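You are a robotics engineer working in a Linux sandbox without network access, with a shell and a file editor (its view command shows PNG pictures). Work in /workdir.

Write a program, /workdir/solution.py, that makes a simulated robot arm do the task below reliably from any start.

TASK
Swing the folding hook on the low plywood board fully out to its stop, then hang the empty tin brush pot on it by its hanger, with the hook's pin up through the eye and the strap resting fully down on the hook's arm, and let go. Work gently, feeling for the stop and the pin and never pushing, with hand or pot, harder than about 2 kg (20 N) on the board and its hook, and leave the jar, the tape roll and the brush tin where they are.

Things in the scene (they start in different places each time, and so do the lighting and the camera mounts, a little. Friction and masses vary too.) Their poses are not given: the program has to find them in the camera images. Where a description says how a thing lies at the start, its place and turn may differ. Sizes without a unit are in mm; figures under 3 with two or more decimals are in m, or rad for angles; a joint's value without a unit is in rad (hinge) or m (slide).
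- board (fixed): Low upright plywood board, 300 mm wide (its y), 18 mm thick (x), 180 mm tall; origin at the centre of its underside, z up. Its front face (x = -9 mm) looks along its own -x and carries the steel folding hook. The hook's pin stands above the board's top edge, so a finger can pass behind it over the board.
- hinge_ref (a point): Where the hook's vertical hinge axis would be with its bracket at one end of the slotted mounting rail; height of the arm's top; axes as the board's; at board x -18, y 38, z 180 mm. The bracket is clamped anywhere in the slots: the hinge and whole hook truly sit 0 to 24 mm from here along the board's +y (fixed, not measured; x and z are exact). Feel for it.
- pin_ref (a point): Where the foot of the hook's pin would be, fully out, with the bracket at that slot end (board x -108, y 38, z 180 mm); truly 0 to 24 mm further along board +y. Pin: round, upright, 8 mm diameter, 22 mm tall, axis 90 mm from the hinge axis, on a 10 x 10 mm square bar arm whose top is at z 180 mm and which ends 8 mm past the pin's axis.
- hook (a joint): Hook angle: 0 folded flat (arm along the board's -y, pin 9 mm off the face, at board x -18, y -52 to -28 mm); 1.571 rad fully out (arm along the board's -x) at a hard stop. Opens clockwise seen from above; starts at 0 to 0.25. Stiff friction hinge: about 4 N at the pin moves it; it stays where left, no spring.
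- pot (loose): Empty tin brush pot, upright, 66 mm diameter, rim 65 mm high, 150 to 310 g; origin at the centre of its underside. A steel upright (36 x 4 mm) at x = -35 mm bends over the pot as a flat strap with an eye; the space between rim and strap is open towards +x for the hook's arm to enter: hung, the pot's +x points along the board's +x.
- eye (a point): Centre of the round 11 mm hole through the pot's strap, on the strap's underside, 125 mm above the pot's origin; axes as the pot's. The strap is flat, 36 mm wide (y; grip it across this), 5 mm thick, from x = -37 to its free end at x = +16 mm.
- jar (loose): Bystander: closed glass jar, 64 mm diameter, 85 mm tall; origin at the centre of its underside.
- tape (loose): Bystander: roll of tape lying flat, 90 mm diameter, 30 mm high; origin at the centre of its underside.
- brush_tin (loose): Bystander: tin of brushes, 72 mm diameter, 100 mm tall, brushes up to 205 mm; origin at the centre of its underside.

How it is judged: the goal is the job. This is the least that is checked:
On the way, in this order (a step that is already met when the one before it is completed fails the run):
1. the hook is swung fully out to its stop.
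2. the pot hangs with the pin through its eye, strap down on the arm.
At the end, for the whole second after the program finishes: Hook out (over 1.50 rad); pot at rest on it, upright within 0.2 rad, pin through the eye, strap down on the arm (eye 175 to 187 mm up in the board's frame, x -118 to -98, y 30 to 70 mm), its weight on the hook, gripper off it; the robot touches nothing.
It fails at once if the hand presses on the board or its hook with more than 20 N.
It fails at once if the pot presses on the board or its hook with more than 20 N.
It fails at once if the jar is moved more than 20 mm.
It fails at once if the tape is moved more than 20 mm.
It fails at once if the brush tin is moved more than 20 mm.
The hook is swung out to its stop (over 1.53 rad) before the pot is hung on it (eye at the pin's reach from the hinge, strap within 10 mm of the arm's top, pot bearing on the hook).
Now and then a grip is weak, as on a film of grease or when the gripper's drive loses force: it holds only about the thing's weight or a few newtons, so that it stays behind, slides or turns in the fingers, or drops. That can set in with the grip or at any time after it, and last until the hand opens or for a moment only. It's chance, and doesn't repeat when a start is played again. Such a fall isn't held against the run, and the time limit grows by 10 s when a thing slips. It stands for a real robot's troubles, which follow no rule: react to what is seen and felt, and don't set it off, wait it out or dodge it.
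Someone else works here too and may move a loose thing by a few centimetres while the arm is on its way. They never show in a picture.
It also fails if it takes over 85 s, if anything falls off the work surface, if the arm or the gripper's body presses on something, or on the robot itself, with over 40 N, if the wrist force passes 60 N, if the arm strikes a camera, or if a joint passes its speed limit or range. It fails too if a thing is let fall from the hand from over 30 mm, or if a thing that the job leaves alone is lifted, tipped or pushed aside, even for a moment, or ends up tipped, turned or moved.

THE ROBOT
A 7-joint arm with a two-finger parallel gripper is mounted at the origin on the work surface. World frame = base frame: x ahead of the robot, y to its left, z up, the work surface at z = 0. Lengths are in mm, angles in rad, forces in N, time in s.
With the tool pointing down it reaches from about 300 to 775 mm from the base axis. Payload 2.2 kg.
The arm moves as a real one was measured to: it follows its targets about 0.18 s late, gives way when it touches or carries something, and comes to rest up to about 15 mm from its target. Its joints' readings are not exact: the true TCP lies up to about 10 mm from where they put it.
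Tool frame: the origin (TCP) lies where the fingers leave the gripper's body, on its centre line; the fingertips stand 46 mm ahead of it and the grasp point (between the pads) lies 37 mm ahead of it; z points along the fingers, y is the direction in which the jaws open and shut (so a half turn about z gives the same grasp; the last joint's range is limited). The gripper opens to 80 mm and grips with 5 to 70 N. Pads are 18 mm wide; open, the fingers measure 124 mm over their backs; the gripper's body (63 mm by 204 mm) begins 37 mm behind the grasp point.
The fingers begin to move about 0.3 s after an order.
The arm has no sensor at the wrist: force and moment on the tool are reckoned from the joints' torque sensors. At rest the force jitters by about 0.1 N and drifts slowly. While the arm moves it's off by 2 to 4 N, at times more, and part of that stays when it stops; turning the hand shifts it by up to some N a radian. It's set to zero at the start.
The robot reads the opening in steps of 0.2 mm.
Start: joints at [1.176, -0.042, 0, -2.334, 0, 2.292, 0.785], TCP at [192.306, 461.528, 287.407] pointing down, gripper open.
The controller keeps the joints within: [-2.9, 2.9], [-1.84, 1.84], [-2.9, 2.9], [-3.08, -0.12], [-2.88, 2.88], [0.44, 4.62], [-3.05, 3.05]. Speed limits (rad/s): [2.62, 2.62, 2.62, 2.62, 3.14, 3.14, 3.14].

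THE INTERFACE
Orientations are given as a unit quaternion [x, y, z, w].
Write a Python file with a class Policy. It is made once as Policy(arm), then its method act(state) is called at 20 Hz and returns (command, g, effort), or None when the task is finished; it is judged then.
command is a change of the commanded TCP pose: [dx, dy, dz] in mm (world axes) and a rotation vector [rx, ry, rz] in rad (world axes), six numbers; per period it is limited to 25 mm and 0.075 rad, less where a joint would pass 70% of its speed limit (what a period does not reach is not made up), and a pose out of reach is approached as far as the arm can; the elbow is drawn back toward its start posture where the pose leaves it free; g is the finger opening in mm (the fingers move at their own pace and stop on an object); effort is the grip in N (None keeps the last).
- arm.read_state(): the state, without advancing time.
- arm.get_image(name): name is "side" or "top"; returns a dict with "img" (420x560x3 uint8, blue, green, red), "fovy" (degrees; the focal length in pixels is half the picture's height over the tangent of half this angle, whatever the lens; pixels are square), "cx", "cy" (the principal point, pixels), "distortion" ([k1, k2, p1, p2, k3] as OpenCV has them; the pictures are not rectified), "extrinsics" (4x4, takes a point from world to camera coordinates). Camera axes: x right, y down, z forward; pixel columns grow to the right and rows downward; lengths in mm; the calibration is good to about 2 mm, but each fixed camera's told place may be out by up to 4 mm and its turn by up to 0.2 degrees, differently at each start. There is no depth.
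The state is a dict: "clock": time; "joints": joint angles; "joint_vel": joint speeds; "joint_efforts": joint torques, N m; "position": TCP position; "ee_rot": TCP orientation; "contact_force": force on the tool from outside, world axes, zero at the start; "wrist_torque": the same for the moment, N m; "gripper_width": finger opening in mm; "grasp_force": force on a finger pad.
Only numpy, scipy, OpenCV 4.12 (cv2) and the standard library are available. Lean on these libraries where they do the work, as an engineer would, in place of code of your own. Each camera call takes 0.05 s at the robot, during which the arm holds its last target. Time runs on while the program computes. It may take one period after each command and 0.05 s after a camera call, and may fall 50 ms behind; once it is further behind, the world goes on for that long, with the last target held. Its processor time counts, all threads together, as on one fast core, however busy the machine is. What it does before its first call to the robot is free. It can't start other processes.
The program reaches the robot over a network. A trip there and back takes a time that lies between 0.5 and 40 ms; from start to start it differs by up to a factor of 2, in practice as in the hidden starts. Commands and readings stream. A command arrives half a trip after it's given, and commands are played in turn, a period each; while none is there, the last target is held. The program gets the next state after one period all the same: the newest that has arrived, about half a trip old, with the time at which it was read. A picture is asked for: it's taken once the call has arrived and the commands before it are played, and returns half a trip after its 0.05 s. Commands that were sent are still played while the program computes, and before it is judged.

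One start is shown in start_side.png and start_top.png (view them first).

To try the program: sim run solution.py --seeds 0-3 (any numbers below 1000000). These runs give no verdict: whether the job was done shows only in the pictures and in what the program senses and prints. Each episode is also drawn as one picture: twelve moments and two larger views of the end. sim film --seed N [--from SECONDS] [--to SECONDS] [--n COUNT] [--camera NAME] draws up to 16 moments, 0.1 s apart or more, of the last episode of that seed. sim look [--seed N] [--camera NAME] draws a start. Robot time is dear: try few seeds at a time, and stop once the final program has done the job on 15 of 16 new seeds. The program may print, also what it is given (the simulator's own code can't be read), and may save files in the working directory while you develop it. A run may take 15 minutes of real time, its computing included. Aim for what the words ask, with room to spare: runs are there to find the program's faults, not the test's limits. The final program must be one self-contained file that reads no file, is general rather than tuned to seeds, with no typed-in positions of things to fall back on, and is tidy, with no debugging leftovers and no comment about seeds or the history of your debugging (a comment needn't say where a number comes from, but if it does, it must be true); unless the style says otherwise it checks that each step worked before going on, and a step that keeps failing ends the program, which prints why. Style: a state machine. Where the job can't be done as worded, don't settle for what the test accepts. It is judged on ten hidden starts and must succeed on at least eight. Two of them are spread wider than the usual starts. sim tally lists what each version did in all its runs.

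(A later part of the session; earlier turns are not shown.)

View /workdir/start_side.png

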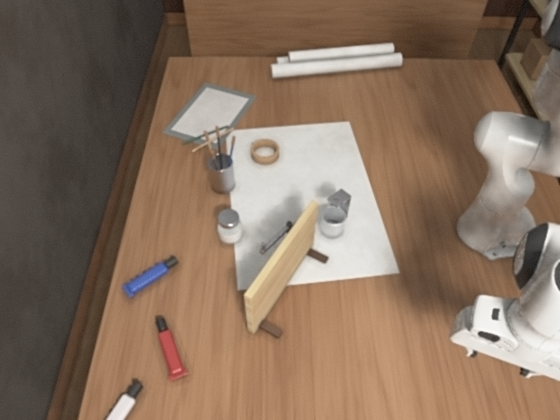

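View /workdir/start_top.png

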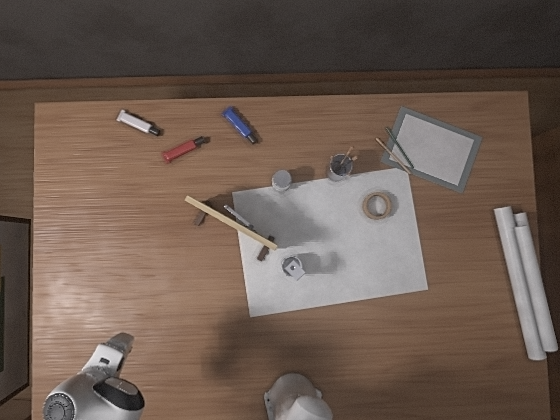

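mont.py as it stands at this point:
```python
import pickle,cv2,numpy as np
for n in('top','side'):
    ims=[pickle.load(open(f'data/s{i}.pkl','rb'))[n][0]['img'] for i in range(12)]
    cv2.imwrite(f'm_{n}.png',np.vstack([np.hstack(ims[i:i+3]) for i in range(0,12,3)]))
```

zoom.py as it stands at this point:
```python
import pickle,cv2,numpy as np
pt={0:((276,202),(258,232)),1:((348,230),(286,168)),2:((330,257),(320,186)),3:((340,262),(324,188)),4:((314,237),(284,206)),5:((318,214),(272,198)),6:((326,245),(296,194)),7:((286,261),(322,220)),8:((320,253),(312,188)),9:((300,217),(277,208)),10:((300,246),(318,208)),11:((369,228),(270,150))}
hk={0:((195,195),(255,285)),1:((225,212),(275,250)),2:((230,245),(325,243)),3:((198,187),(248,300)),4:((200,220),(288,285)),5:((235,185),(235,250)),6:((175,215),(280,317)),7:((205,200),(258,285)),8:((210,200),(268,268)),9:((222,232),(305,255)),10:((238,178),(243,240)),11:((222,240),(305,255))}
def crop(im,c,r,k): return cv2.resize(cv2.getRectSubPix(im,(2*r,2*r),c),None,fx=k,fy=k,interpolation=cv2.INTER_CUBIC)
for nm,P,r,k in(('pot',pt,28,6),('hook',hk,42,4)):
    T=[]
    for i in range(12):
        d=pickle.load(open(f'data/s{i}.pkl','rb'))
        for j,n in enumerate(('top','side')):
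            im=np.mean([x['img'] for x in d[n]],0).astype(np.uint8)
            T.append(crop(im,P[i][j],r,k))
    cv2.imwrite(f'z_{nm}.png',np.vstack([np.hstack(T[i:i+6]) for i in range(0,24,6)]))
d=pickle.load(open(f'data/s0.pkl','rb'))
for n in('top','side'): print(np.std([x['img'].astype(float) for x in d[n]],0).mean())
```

```bash
cd /workdir; cat > vision.py <<'E'
import cv2
import numpy as np
from scipy.optimize import minimize
from scipy.spatial.transform import Rotation

cv2.setNumThreads(1)

# ---------------------------------------------------------------- the things (mm)
BOARD_HALF_X, BOARD_HALF_Y, BOARD_TOP = 9.0, 150.0, 180.0
HINGE_X, HINGE_Y, SLOT = -18.0, 38.0, 24.0
HOOK_REACH, HOOK_TIP, PIN_RADIUS, PIN_HEIGHT = 90.0, 98.0, 4.0, 22.0
POT_RADIUS, POT_RIM = 33.0, 65.0
STRAP_BACK, STRAP_END, STRAP_HALF, STRAP_UNDER, STRAP_TOP = -37.0, 16.0, 18.0, 125.0, 130.0
EYE_RADIUS = 5.5
BYSTANDERS = {"tape": (45.0, 30.0), "tin": (36.0, 100.0), "jar": (32.0, 85.0)}  # radius, height

BOARD_BOX = ([-BOARD_HALF_X, -BOARD_HALF_Y, 0], [BOARD_HALF_X, BOARD_HALF_Y, BOARD_TOP])
STRAP_BOX = ([STRAP_BACK, -STRAP_HALF, STRAP_UNDER], [STRAP_END, STRAP_HALF, STRAP_TOP])
UPRIGHT_BOX = ([STRAP_BACK, -STRAP_HALF, 20], [-POT_RADIUS, STRAP_HALF, STRAP_TOP])

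# The part of the work surface that is searched: all that lies ahead within the arm's reach.
AREA_LOW, AREA_HIGH, CELL = np.array([200.0, -560.0]), np.array([900.0, 560.0]), 2.5


# ---------------------------------------------------------------- geometry
# A pose is (x, y, z, yaw); arrays of poses and of points broadcast against each other.
def turn(vectors, yaw):
    v = np.asarray(vectors, float)
    c, s = np.cos(yaw), np.sin(yaw)
    x, y = c * v[..., 0] - s * v[..., 1], s * v[..., 0] + c * v[..., 1]
    return np.stack([x, y, np.broadcast_to(v[..., 2], x.shape)], -1)


def to_world(pose, points):
    return turn(points, pose[..., 3]) + pose[..., :3]


def to_local(pose, points):
    return turn(points - pose[..., :3], -pose[..., 3])


def wrap(angle):
    return (angle + np.pi) % (2 * np.pi) - np.pi


def grid(*axes):
    return np.stack(np.meshgrid(*axes, indexing="ij"), -1).reshape(-1, len(axes))


def span(half, step):
    return np.arange(-half, half + step / 2, step)


def line(a, b, step=4.0):
    """An edge as rows of (point, direction)."""
    a, b = np.array(a, float), np.array(b, float)
    length = np.linalg.norm(b - a)
    n = max(2, round(length / step))
    points = a + np.outer((np.arange(n) + 0.5) / n, b - a)
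    return np.hstack([points, np.tile((b - a) / length, (n, 1))])


def circle(radius, z, n, x=0.0):
    a = np.arange(n) * 2 * np.pi / n
    return np.stack([x + radius * np.cos(a), radius * np.sin(a), z + 0 * a, -np.sin(a), np.cos(a), 0 * a], -1)


def rectangle(x0, x1, half_y, z, step=4.0):
    c = [(x0, -half_y, z), (x1, -half_y, z), (x1, half_y, z), (x0, half_y, z)]
    return np.vstack([line(c[i - 1], c[i], step) for i in range(4)])


def behind_box(points, eye, box, inset=1.0):
    """Whether a box blocks the sight from the points to the eye (all in the box's frame)."""
    ray = eye - points + 1e-6
    t0, t1 = (np.add(box[0], inset) - points) / ray, (np.subtract(box[1], inset) - points) / ray
    return np.maximum(t0, t1).min(-1) > np.maximum(np.minimum(t0, t1).max(-1), 0)


def can_edges(radius, height, eye):
    """The edges of an upright cylinder that are seen from the eye (in the cylinder's frame)."""
    toward = np.append(eye[:2] / np.linalg.norm(eye[:2]), 0)
    edges = [circle(radius, height, 44)]
    if np.linalg.norm(eye[:2]) > 0.3 * eye[2]:
        foot, side = circle(radius, 1, 44), radius * turn(toward, np.pi / 2)
        edges.append(foot[foot[:, :3] @ toward > 0])
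        edges += [line(s, s + [0, 0, height], 6) for s in (side, -side)]
    return np.vstack(edges)


# ---------------------------------------------------------------- vision
class View:
    """One undistorted picture, with maps of the direction and strength of its edges."""

    def __init__(self, shots, shift=(0, 0, 0)):
        shot = shots[0]
        image = np.mean([s["img"] for s in shots], 0, dtype=np.float32)
        focal = image.shape[0] / 2 / np.tan(np.radians(shot["fovy"]) / 2)
        lens = np.array([[focal, 0, shot["cx"]], [0, focal, shot["cy"]], [0, 0, 1]])
        self.image = np.log(cv2.undistort(image, lens, np.asarray(shot["distortion"], float)) + 20)
        extrinsics = np.asarray(shot["extrinsics"], float)
        self.rays = lens @ extrinsics[:3, :3]
        self.eye = shift - extrinsics[:3, :3].T @ extrinsics[:3, 3]
        self.edges = self.edge_map(cv2.resize(self.image, None, fx=2, fy=2, interpolation=cv2.INTER_CUBIC), 0.012)
        self.blockers = []

    @staticmethod
    def edge_map(image, faint):
        """Per pixel: strength * (cos, sin) of twice the gradient's angle, and the strength itself."""
        gx, gy = (cv2.Scharr(image, cv2.CV_32F, *d, scale=1 / 32) for d in ((1, 0), (0, 1)))
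        xx, yy, xy = (cv2.transform(m, np.full((1, 3), 1 / 3)) for m in (gx * gx, gy * gy, gx * gy))
        size = np.sqrt(xx + yy) + 1e-6
        strength = size / (size + faint) * (1 + np.minimum(size / (10 * faint), 0.5))
        return cv2.merge([strength * (xx - yy) / size**2, strength * 2 * xy / size**2, strength])

    def project(self, points):
        h = (points - self.eye) @ self.rays.T
        return h[..., :2] / h[..., 2:]

    def sample(self, pixels):
        return cv2.remap(self.edges, (2 * pixels + 0.5).astype(np.float32), None, cv2.INTER_LINEAR)

    def sees(self, points):
        seen = np.ones(points.shape[:-1], bool)
        for pose, box in self.blockers:
            seen &= ~behind_box(to_local(pose, points), to_local(pose, self.eye), box, -2.0)
        return seen

    def match(self, poses, edges, plain=None):
        """How well the picture's edges follow the model's, and keep off its plain spots, for each pose."""
        poses = np.atleast_2d(poses)[:, None]
        points = to_world(poses, edges[:, :3])
        pixels = self.project(points)
        along = self.project(points + turn(edges[:, 3:], poses[..., 3])) - pixels
        u, v = along[..., 0], along[..., 1]
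        found = self.sample(pixels)
        score = ((found[..., 0] * (v * v - u * u) - found[..., 1] * 2 * u * v) / (u * u + v * v + 1e-9)).sum(1)
        if plain is not None and len(plain):
            score -= (self.sample(self.project(to_world(poses, plain)))[..., 2] - 0.3).sum(1)
        return score

    def plan(self, z):
        """The picture laid flat on the level plane at height z; columns run along x, rows along y."""
        cells = np.column_stack([[CELL, 0, 0], [0, CELL, 0], np.append(AREA_LOW, z) - self.eye])
        size = tuple(((AREA_HIGH - AREA_LOW) / CELL).astype(int))
        return cv2.warpPerspective(self.image, self.rays @ cells, size, borderMode=cv2.BORDER_REPLICATE,
                                   flags=cv2.INTER_LINEAR | cv2.WARP_INVERSE_MAP)

    def plan_edges(self, z):
        return cv2.split(self.edge_map(self.plan(z), 0.02))[:2]


def plan_match(maps, edges, yaw=0.0):
    """Mean agreement of a level outline with a plan's edges, for every place on the plan."""
    cells = np.rint(turn(edges[:, :3], yaw)[:, :2] / CELL).astype(int)
    angle = 2 * (np.arctan2(edges[:, 4], edges[:, 3]) + yaw)
    half, total = np.abs(cells).max(), 0
    for plane, weight in zip(maps, (-np.cos(angle), -np.sin(angle))):
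        kernel = np.zeros((2 * half + 1,) * 2, np.float32)
        np.add.at(kernel, (cells[:, 1] + half, cells[:, 0] + half), weight / len(edges))
        total = total + cv2.filter2D(plane, -1, kernel)
    return total


def peaks(score, count, apart=20.0):
    """The best places on a plan, as (x, y)."""
    size = 2 * int(apart / CELL) + 1
    rows, cols = np.nonzero(score >= cv2.dilate(score, np.ones((size, size))))
    best = np.argsort(-score[rows, cols])[:count]
    return AREA_LOW + CELL * np.column_stack([cols[best], rows[best]])


def climb(score, start, steps, rounds=4):
    """Grid search on ever finer grids; a step of zero holds that coordinate."""
    best, offsets = np.array(start, float), grid(*[span(2 * s, s) if s else [0.0] for s in steps])
    for _ in range(rounds):
        values = score(best + offsets)
        best, offsets = best + offsets[values.argmax()], offsets / 2
    return best, values.max()


def board_edges(view, pose):
    eye = to_local(pose, view.eye)
    ends = [line((-7, y, BOARD_TOP), (7, y, BOARD_TOP), 1) for y in (-BOARD_HALF_Y, BOARD_HALF_Y)]
    posts = [line((x, y, 30), (x, y, BOARD_TOP), 6)
             for x, y in grid([-BOARD_HALF_X, BOARD_HALF_X], [-BOARD_HALF_Y, BOARD_HALF_Y])]
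    edges = np.vstack([rectangle(-BOARD_HALF_X, BOARD_HALF_X, BOARD_HALF_Y, BOARD_TOP, 6)] + ends + posts)
    return edges[~behind_box(edges[:, :3], eye, BOARD_BOX, 0.1)]


def find_board(views):
    """The board's pose as each camera sees it, up to a half turn."""
    light = sum(v.plan(BOARD_TOP) @ np.float32([-0.6, 1.6, 0]) * w for v, w in zip(views, (1.0, 0.3)))
    light = cv2.resize(light, None, fx=0.5, fy=0.5, interpolation=cv2.INTER_AREA)
    strip = grid([0.0], span(BOARD_HALF_Y - 5, 2.5), [0.0])
    half, guesses = int((BOARD_HALF_Y + 20) / (2 * CELL)), []
    for yaw in np.radians(np.arange(0, 180, 3)):
        def mean_along(x):
            kernel = np.zeros((2 * half + 1,) * 2, np.float32)
            cells = np.rint(turn(strip + [x, 0, 0], yaw) / (2 * CELL)).astype(int) + half
            np.add.at(kernel, (cells[:, 1], cells[:, 0]), 1 / len(strip))
            return cv2.filter2D(light, -1, kernel)
        ridge = mean_along(0) - np.maximum(mean_along(-17), mean_along(17))
        _, value, _, cell = cv2.minMaxLoc(ridge)
        guesses.append((value, *(AREA_LOW + CELL * (2 * np.array(cell) + 0.5)), 0, yaw))
    fits = []
    for _, *guess in sorted(guesses, reverse=True)[:3]:
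        guess = np.array(guess)
        models = [board_edges(v, guess) for v in views]
        slides = guess + np.pad(turn(grid(span(4, 4), span(40, 4), [0]), guess[3]), ((0, 0), (0, 1)))
        def both(poses):
            return sum(v.match(poses, m) for v, m in zip(views, models))
        guess, _ = climb(both, slides[both(slides).argmax()], (2, 2, 0, 0.015), 2)
        each = [climb(lambda p: v.match(p, m), guess, (3, 3, 0, 0.01)) for v, m in zip(views, models)]
        fits.append((sum(e[1] for e in each) / sum(map(len, models)), np.array([e[0] for e in each])))
    return max(fits, key=lambda f: f[0])


def hook_pose(board, slot, angle):
    """The frame with its origin under the hinge and its x along the hook's arm."""
    slot, angle = np.broadcast_arrays(slot, angle)
    hinge = to_world(board, np.stack([HINGE_X + 0 * slot, HINGE_Y + slot, 0 * slot], -1))
    return np.concatenate([hinge, (board[3] - np.pi / 2 - angle)[..., None]], -1)


def hook_edges(view, pose):
    eye = to_local(pose, view.eye)
    edges = [circle(7.5, BOARD_TOP + 2, 20), line((HOOK_TIP, -5, BOARD_TOP - 3), (HOOK_TIP, 5, BOARD_TOP - 3), 2),
             circle(PIN_RADIUS, BOARD_TOP + PIN_HEIGHT - 3, 10, HOOK_REACH)]
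    for y in (-5, 5):
        z = BOARD_TOP - 10 * (y * eye[1] > 0)
        edges.append(line((10, y, z), (HOOK_TIP, y, z)))
    return np.vstack(edges)


def find_hook(views, board, angles):
    """The best (score, slot, angle) of the hook among the given angles."""
    best = (-np.inf, 0.0, 0.0)
    for angle in angles:
        slots = np.arange(-2, SLOT + 2.1, 1.0)
        poses = hook_pose(board, slots, angle)
        models = [hook_edges(v, poses[0]) for v in views]
        score = sum(v.match(poses, m) for v, m in zip(views, models)) / sum(map(len, models))
        best = max(best, (score.max(), slots[score.argmax()], angle))
    return best


def pot_model(view, pose):
    """The pot's edges and plain spots that the view can see at this pose."""
    eye = to_local(pose, view.eye)
    middle = (STRAP_UNDER + STRAP_TOP) / 2
    strap = np.vstack([rectangle(STRAP_BACK, STRAP_END, STRAP_HALF, middle + 0.5, 3), circle(EYE_RADIUS - 1, middle + 1, 12)])
    rest = can_edges(POT_RADIUS - 0.5, POT_RIM, eye)
    if np.linalg.norm(eye[:2]) > 0.3 * eye[2]:
        rest = np.vstack([rest] + [line((-35, y, POT_RIM), (-35, y, STRAP_UNDER)) for y in (-STRAP_HALF - 1, STRAP_HALF + 1)])
    rest = rest[~(behind_box(rest[:, :3], eye, STRAP_BOX, -1) | behind_box(rest[:, :3], eye, UPRIGHT_BOX, 0))]
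    edges = np.vstack([strap, rest])
    plain = grid(np.arange(-30, -10, 4), span(11, 4.4), [STRAP_TOP])
    return edges[view.sees(to_world(pose, edges[:, :3]))], plain[view.sees(to_world(pose, plain))]


def fit_pot(views, guess, steps, rounds):
    models = [pot_model(v, guess) for v in views]
    count = sum(len(m[0]) for m in models) + 20
    return climb(lambda p: sum(v.match(p, *m) for v, m in zip(views, models)) / count, guess, steps, rounds)


def find_pot(views, near=None, within=0.0):
    """The standing pot's pose and the score of the fit."""
    strap = rectangle(STRAP_BACK, STRAP_END, STRAP_HALF, 0)
    maps = np.mean([v.plan_edges(STRAP_TOP - 2) for v in views], 0)
    rims = plan_match(np.mean([v.plan_edges(POT_RIM) for v in views], 0), circle(POT_RADIUS - 1, 0, 60))
    yaws = np.radians(np.arange(0, 360, 15))
    scores = np.array([plan_match(maps, strap, yaw) + rims for yaw in yaws])
    score = scores.max(0)
    if near is not None:
        rows, cols = np.indices(score.shape)
        score[np.hypot(*(AREA_LOW[:, None, None] + CELL * np.array([cols, rows]) - near[:2, None, None])) > within] = -1
    fits = []
    for place in peaks(score, 5, 10):
        col, row = np.rint((place - AREA_LOW) / CELL).astype(int)
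        by_yaw = scores[:, row - 1:row + 2, col - 1:col + 2].max((1, 2)) if row and col else scores[:, row, col]
        tops = [i for i in np.argsort(-by_yaw) if by_yaw[i] >= max(by_yaw[i - 1], by_yaw[(i + 1) % len(yaws)])]
        fits += [fit_pot(views, np.array([*place, 0, yaws[i]]), (2, 2, 0, 0.1), 1) for i in tops[:3]]
    fits.sort(key=lambda f: -f[1])
    fits = [fit_pot(views, f[0], (1, 1, 0, 0.05), 3) for f in fits[:4]]
    find_pot.fits = fits
    return max(fits, key=lambda f: f[1])


def find_bystanders(views, pot):
    """Each bystander's place; they are told apart by the size and height of their outlines."""
    fits = []
    for name, (radius, height) in BYSTANDERS.items():
        score = sum(plan_match(v.plan_edges(height), circle(radius - 1, 0, 60)) for v in views)
        for place in peaks(score, 6):
            guess = np.array([*place, 0, 0])
            models = [can_edges(radius, height, to_local(guess, v.eye)) for v in views]
            pose, value = climb(lambda p: sum(v.match(p, m) for v, m in zip(views, models)), guess, (2, 2, 0, 0), 2)
            fits.append((value / sum(map(len, models)), name, pose[:2]))
    found, taken = {}, [pot[:2]]
    for value, name, place in sorted(fits, key=lambda f: -f[0]):
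        if name not in found and all(np.linalg.norm(place - t) > 55 for t in taken):
            found[name] = place, value
            taken.append(place)
    return found
E
cat > tv.py <<'E'
import pickle,sys,time,glob
from vision import *
np.set_printoptions(precision=2,suppress=True)
def draw(im,v,pose,e,col,c,k):
    for p in v.project(to_world(pose,e[:,:3])):
        q=((p-c)+im.shape[0]/k/2)*k; cv2.circle(im,(int(q[0]),int(q[1])),1,col,-1)
def crop(v,c,r,k): return cv2.resize(cv2.getRectSubPix(np.clip(np.exp(v.image)-20,0,255).astype(np.uint8),(2*r,2*r),tuple(map(float,c))),None,fx=k,fy=k,interpolation=cv2.INTER_CUBIC)
TP,TH,TB=[],[],[]
for i in range(int(sys.argv[1]),int(sys.argv[2])):
    d=pickle.load(open(f'data/s{i}.pkl','rb'));t0=time.process_time()
    V=[View(d[n][:2]) for n in('top','side')];t1=time.process_time()
    bs,bp=find_board(V);b=bp.mean(0)
    for v,p in zip(V,bp): v.eye=v.eye+(b-p)[:3]
    t2=time.process_time()
    hs=[(find_hook(V,b+[0,0,0,f],np.arange(-.02,.32,.02)),f) for f in(0,np.pi)]
    h,f=max(hs);b[3]+=f
    he=[find_hook([v],b,np.arange(-.02,.32,.02))[1:] for v in V]
    for v in V: v.blockers=[(b,BOARD_BOX)]
    t3=time.process_time()
    p,ps=find_pot(V);t4=time.process_time()
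    alt=max([s for q,s in find_pot.fits if abs(wrap(q[3]-p[3]))>.4 or np.linalg.norm(q[:2]-p[:2])>10]+[0])
    by=find_bystanders(V,p);t5=time.process_time()
    print(i,'B %.2f'%bs,b,bp[0]-bp[1],'H',np.array(h),'%.2f'%min(hs)[0][0],np.array(he).ravel(),'P',p,'%.2f %.2f'%(ps,alt),{k:round(float(v[1]),2) for k,v in by.items()},np.diff([t0,t1,t2,t3,t4,t5]))
    for v in V:
        c=v.project(p[:3]+[0,0,65]);im=crop(v,c,30,4);draw(im,v,p,pot_model(v,p)[0],(0,0,255),c,4);TP.append(im)
        hp=hook_pose(b,h[1],h[2]);c=v.project(to_world(hp,[45,0,180]));im=crop(v,c,30,4);draw(im,v,hp,hook_edges(v,hp),(0,0,255),c,4);draw(im,v,b,board_edges(v,b),(255,0,0),c,4);TH.append(im)
    v=V[0];c=np.array([280,200.]);im=crop(v,c,120,2);draw(im,v,b,board_edges(v,b),(255,0,0),c,2)
    for (k,(q,_)) in by.items(): draw(im,v,np.array([*q,0,0]),circle(*BYSTANDERS[k],30),dict(tape=(0,255,255),tin=(0,0,255),jar=(0,255,0))[k],c,2)
    TB.append(im)
for nm,T,n in(('pot',TP,8),('hook',TH,8),('by',TB,4)):
    T+=[T[0]*0]*(-len(T)%n)
    cv2.imwrite(f'z_{nm}.png',np.vstack([np.hstack(T[i:i+n]) for i in range(0,len(T),n)]))
E
OMP_NUM_THREADS=1 python3 tv.py 0 16
```

View /workdir/z_pot.png

View /workdir/z_hook.png

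View /workdir/z_by.png

```text
0 B 0.97 [622.05 289.13   0.     2.26] [ 5.25  0.38  0.   -0.01] H [ 0.88 20.    0.24] 0.21 [20.    0.22 20.    0.24] P [620.5   25.75   0.     3.91] 0.58 0.44 {'tape': 0.88, 'jar': 0.83, 'tin': 0.7} [0.43 0.81 0.14 0.99 0.3 ]
1 B 1.02 [565.46 194.94   0.     2.72] [-1.12  6.    0.   -0.  ] H [0.85 6.   0.1 ] 0.36 [6.  0.1 7.  0.1] P [ 532.75 -191.75    0.      5.47] 0.66 0.36 {'tape': 0.92, 'tin': 0.69, 'jar': 0.6} [0.26 1.   0.12 0.85 0.31]
2 B 0.94 [470.34 177.19   0.     2.3 ] [-1.5  -4.5   0.   -0.01] H [ 0.82 16.    0.18] 0.27 [16.    0.18 18.    0.04] P [ 457.75 -140.75    0.      6.12] 0.66 0.41 {'tape': 0.91, 'tin': 0.75, 'jar': 0.63} [0.2  1.11 0.14 0.93 0.32]
3 B 1.03 [604.67 292.9    0.     2.55] [ 1.12 -2.25  0.   -0.  ] H [0.8  3.   0.12] 0.25 [3.   0.12 4.   0.14] P [ 420.25 -149.25    0.      0.27] 0.80 0.36 {'tape': 0.77, 'tin': 0.71, 'jar': 0.7} [0.22 1.11 0.15 1.1  0.37]
4 B 0.96 [539.81 268.19   0.     2.29] [-1.88 -2.62  0.   -0.01] H [ 0.7 15.   0.1] 0.24 [15.    0.08 15.   -0.02] P [518.75 -60.5    0.     1.33] 0.67 0.33 {'tin': 0.67, 'tape': 0.67, 'jar': 0.64} [0.3  0.93 0.11 0.82 0.24]
5 B 0.98 [646.9  165.49   0.     2.39] [-0.75 -1.12  0.   -0.01] H [0.68 0.   0.1 ] 0.39 [0.   0.1  3.   0.12] P [ 576.25 -103.25    0.      6.03] 0.68 0.41 {'tape': 0.81, 'tin': 0.77, 'jar': 0.59} [0.22 0.93 0.14 0.97 0.3 ]
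6 B 1.04 [556.92 341.7    0.     2.44] [-2.62 -4.12  0.    0.01] H [ 0.86 25.    0.16] 0.29 [23.    0.14 25.    0.18] P [ 496.   -129.25    0.      0.49] 0.67 0.33 {'tape': 0.82, 'jar': 0.8, 'tin': 0.73} [0.19 0.82 0.11 0.8  0.24]
7 B 1.07 [587.05 291.84   0.     2.37] [-3.   -3.    0.   -0.01] H [0.74 8.   0.22] 0.29 [8.   0.22 8.   0.02] P [433.    22.5    0.     2.97] 0.84 0.41 {'tin': 0.88, 'tape': 0.88, 'jar': 0.68} [0.23 0.75 0.1  0.77 0.25]
8 B 0.94 [588.06 231.06   0.     2.65] [ 1.88  1.88  0.   -0.01] H [ 0.75 21.    0.1 ] 0.22 [20.    0.1  21.   -0.02] P [ 458.5  -119.25    0.      1.63] 0.54 0.30 {'tape': 0.91, 'tin': 0.73, 'jar': 0.58} [0.19 0.94 0.11 0.87 0.31]
9 B 0.98 [506.32 216.06   0.     2.64] [ 3.75 -3.    0.   -0.01] H [ 0.92 17.    0.22] 0.26 [17.    0.24 16.    0.22] P [580.   -44.75   0.     4.65] 0.68 0.39 {'tape': 0.85, 'tin': 0.67, 'jar': 0.56} [0.25 0.78 0.12 1.03 0.33]
10 B 0.97 [649.67 156.89   0.     2.33] [ 2.25 -7.12  0.   -0.  ] H [ 0.94 13.    0.04] 0.18 [12.    0.02 13.    0.04] P [456.75 -44.5    0.     1.53] 0.68 0.34 {'tin': 0.79, 'tape': 0.71, 'jar': 0.56} [0.25 1.01 0.11 0.87 0.29]
11 B 1.12 [476.56 222.66   0.     2.27] [-7.12  1.5   0.   -0.  ] H [0.75 4.   0.24] 0.27 [3.   0.24 4.   0.  ] P [ 543.   -250.25    0.      5.46] 0.67 0.37 {'tape': 0.67, 'tin': 0.63, 'jar': 0.6} [0.19 0.89 0.15 1.02 0.29]
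12 B 1.15 [629.7  336.83   0.     2.35] [ 1.5  -0.75  0.   -0.  ] H [0.84 9.   0.06] 0.48 [15.    0.06  9.    0.06] P [ 598.25 -203.25    0.      0.65] 0.67 0.41 {'tape': 0.77, 'tin': 0.74, 'jar': 0.62} [0.34 1.04 0.11 0.83 0.24]
13 B 1.14 [534.22 301.78   0.     2.38] [4.88 1.5  0.   0.  ] H [0.92 2.   0.24] 0.37 [1.   0.24 3.   0.24] P [525.25 -86.75   0.     0.4 ] 0.67 0.46 {'jar': 0.83, 'tape': 0.79, 'tin': 0.72} [0.16 0.78 0.12 0.91 0.26]
14 B 1.13 [517.88 327.25   0.     2.69] [-3.75  2.25  0.    0.  ] H [ 0.78 15.    0.14] 0.42 [18.    0.12 16.   -0.02] P [ 605.75 -173.25    0.      5.35] 0.64 0.32 {'tape': 0.72, 'tin': 0.71, 'jar': 0.63} [0.21 0.85 0.13 0.83 0.22]
15 B 1.15 [529.14 329.78   0.     2.28] [ 1.88 -0.38  0.    0.  ] H [ 0.93 14.    0.04] 0.35 [18.    0.02 14.    0.04] P [ 531.5  -204.5     0.      4.34] 0.73 0.42 {'tape': 0.91, 'tin': 0.66, 'jar': 0.61} [0.21 0.83 0.14 0.9  0.32]
```

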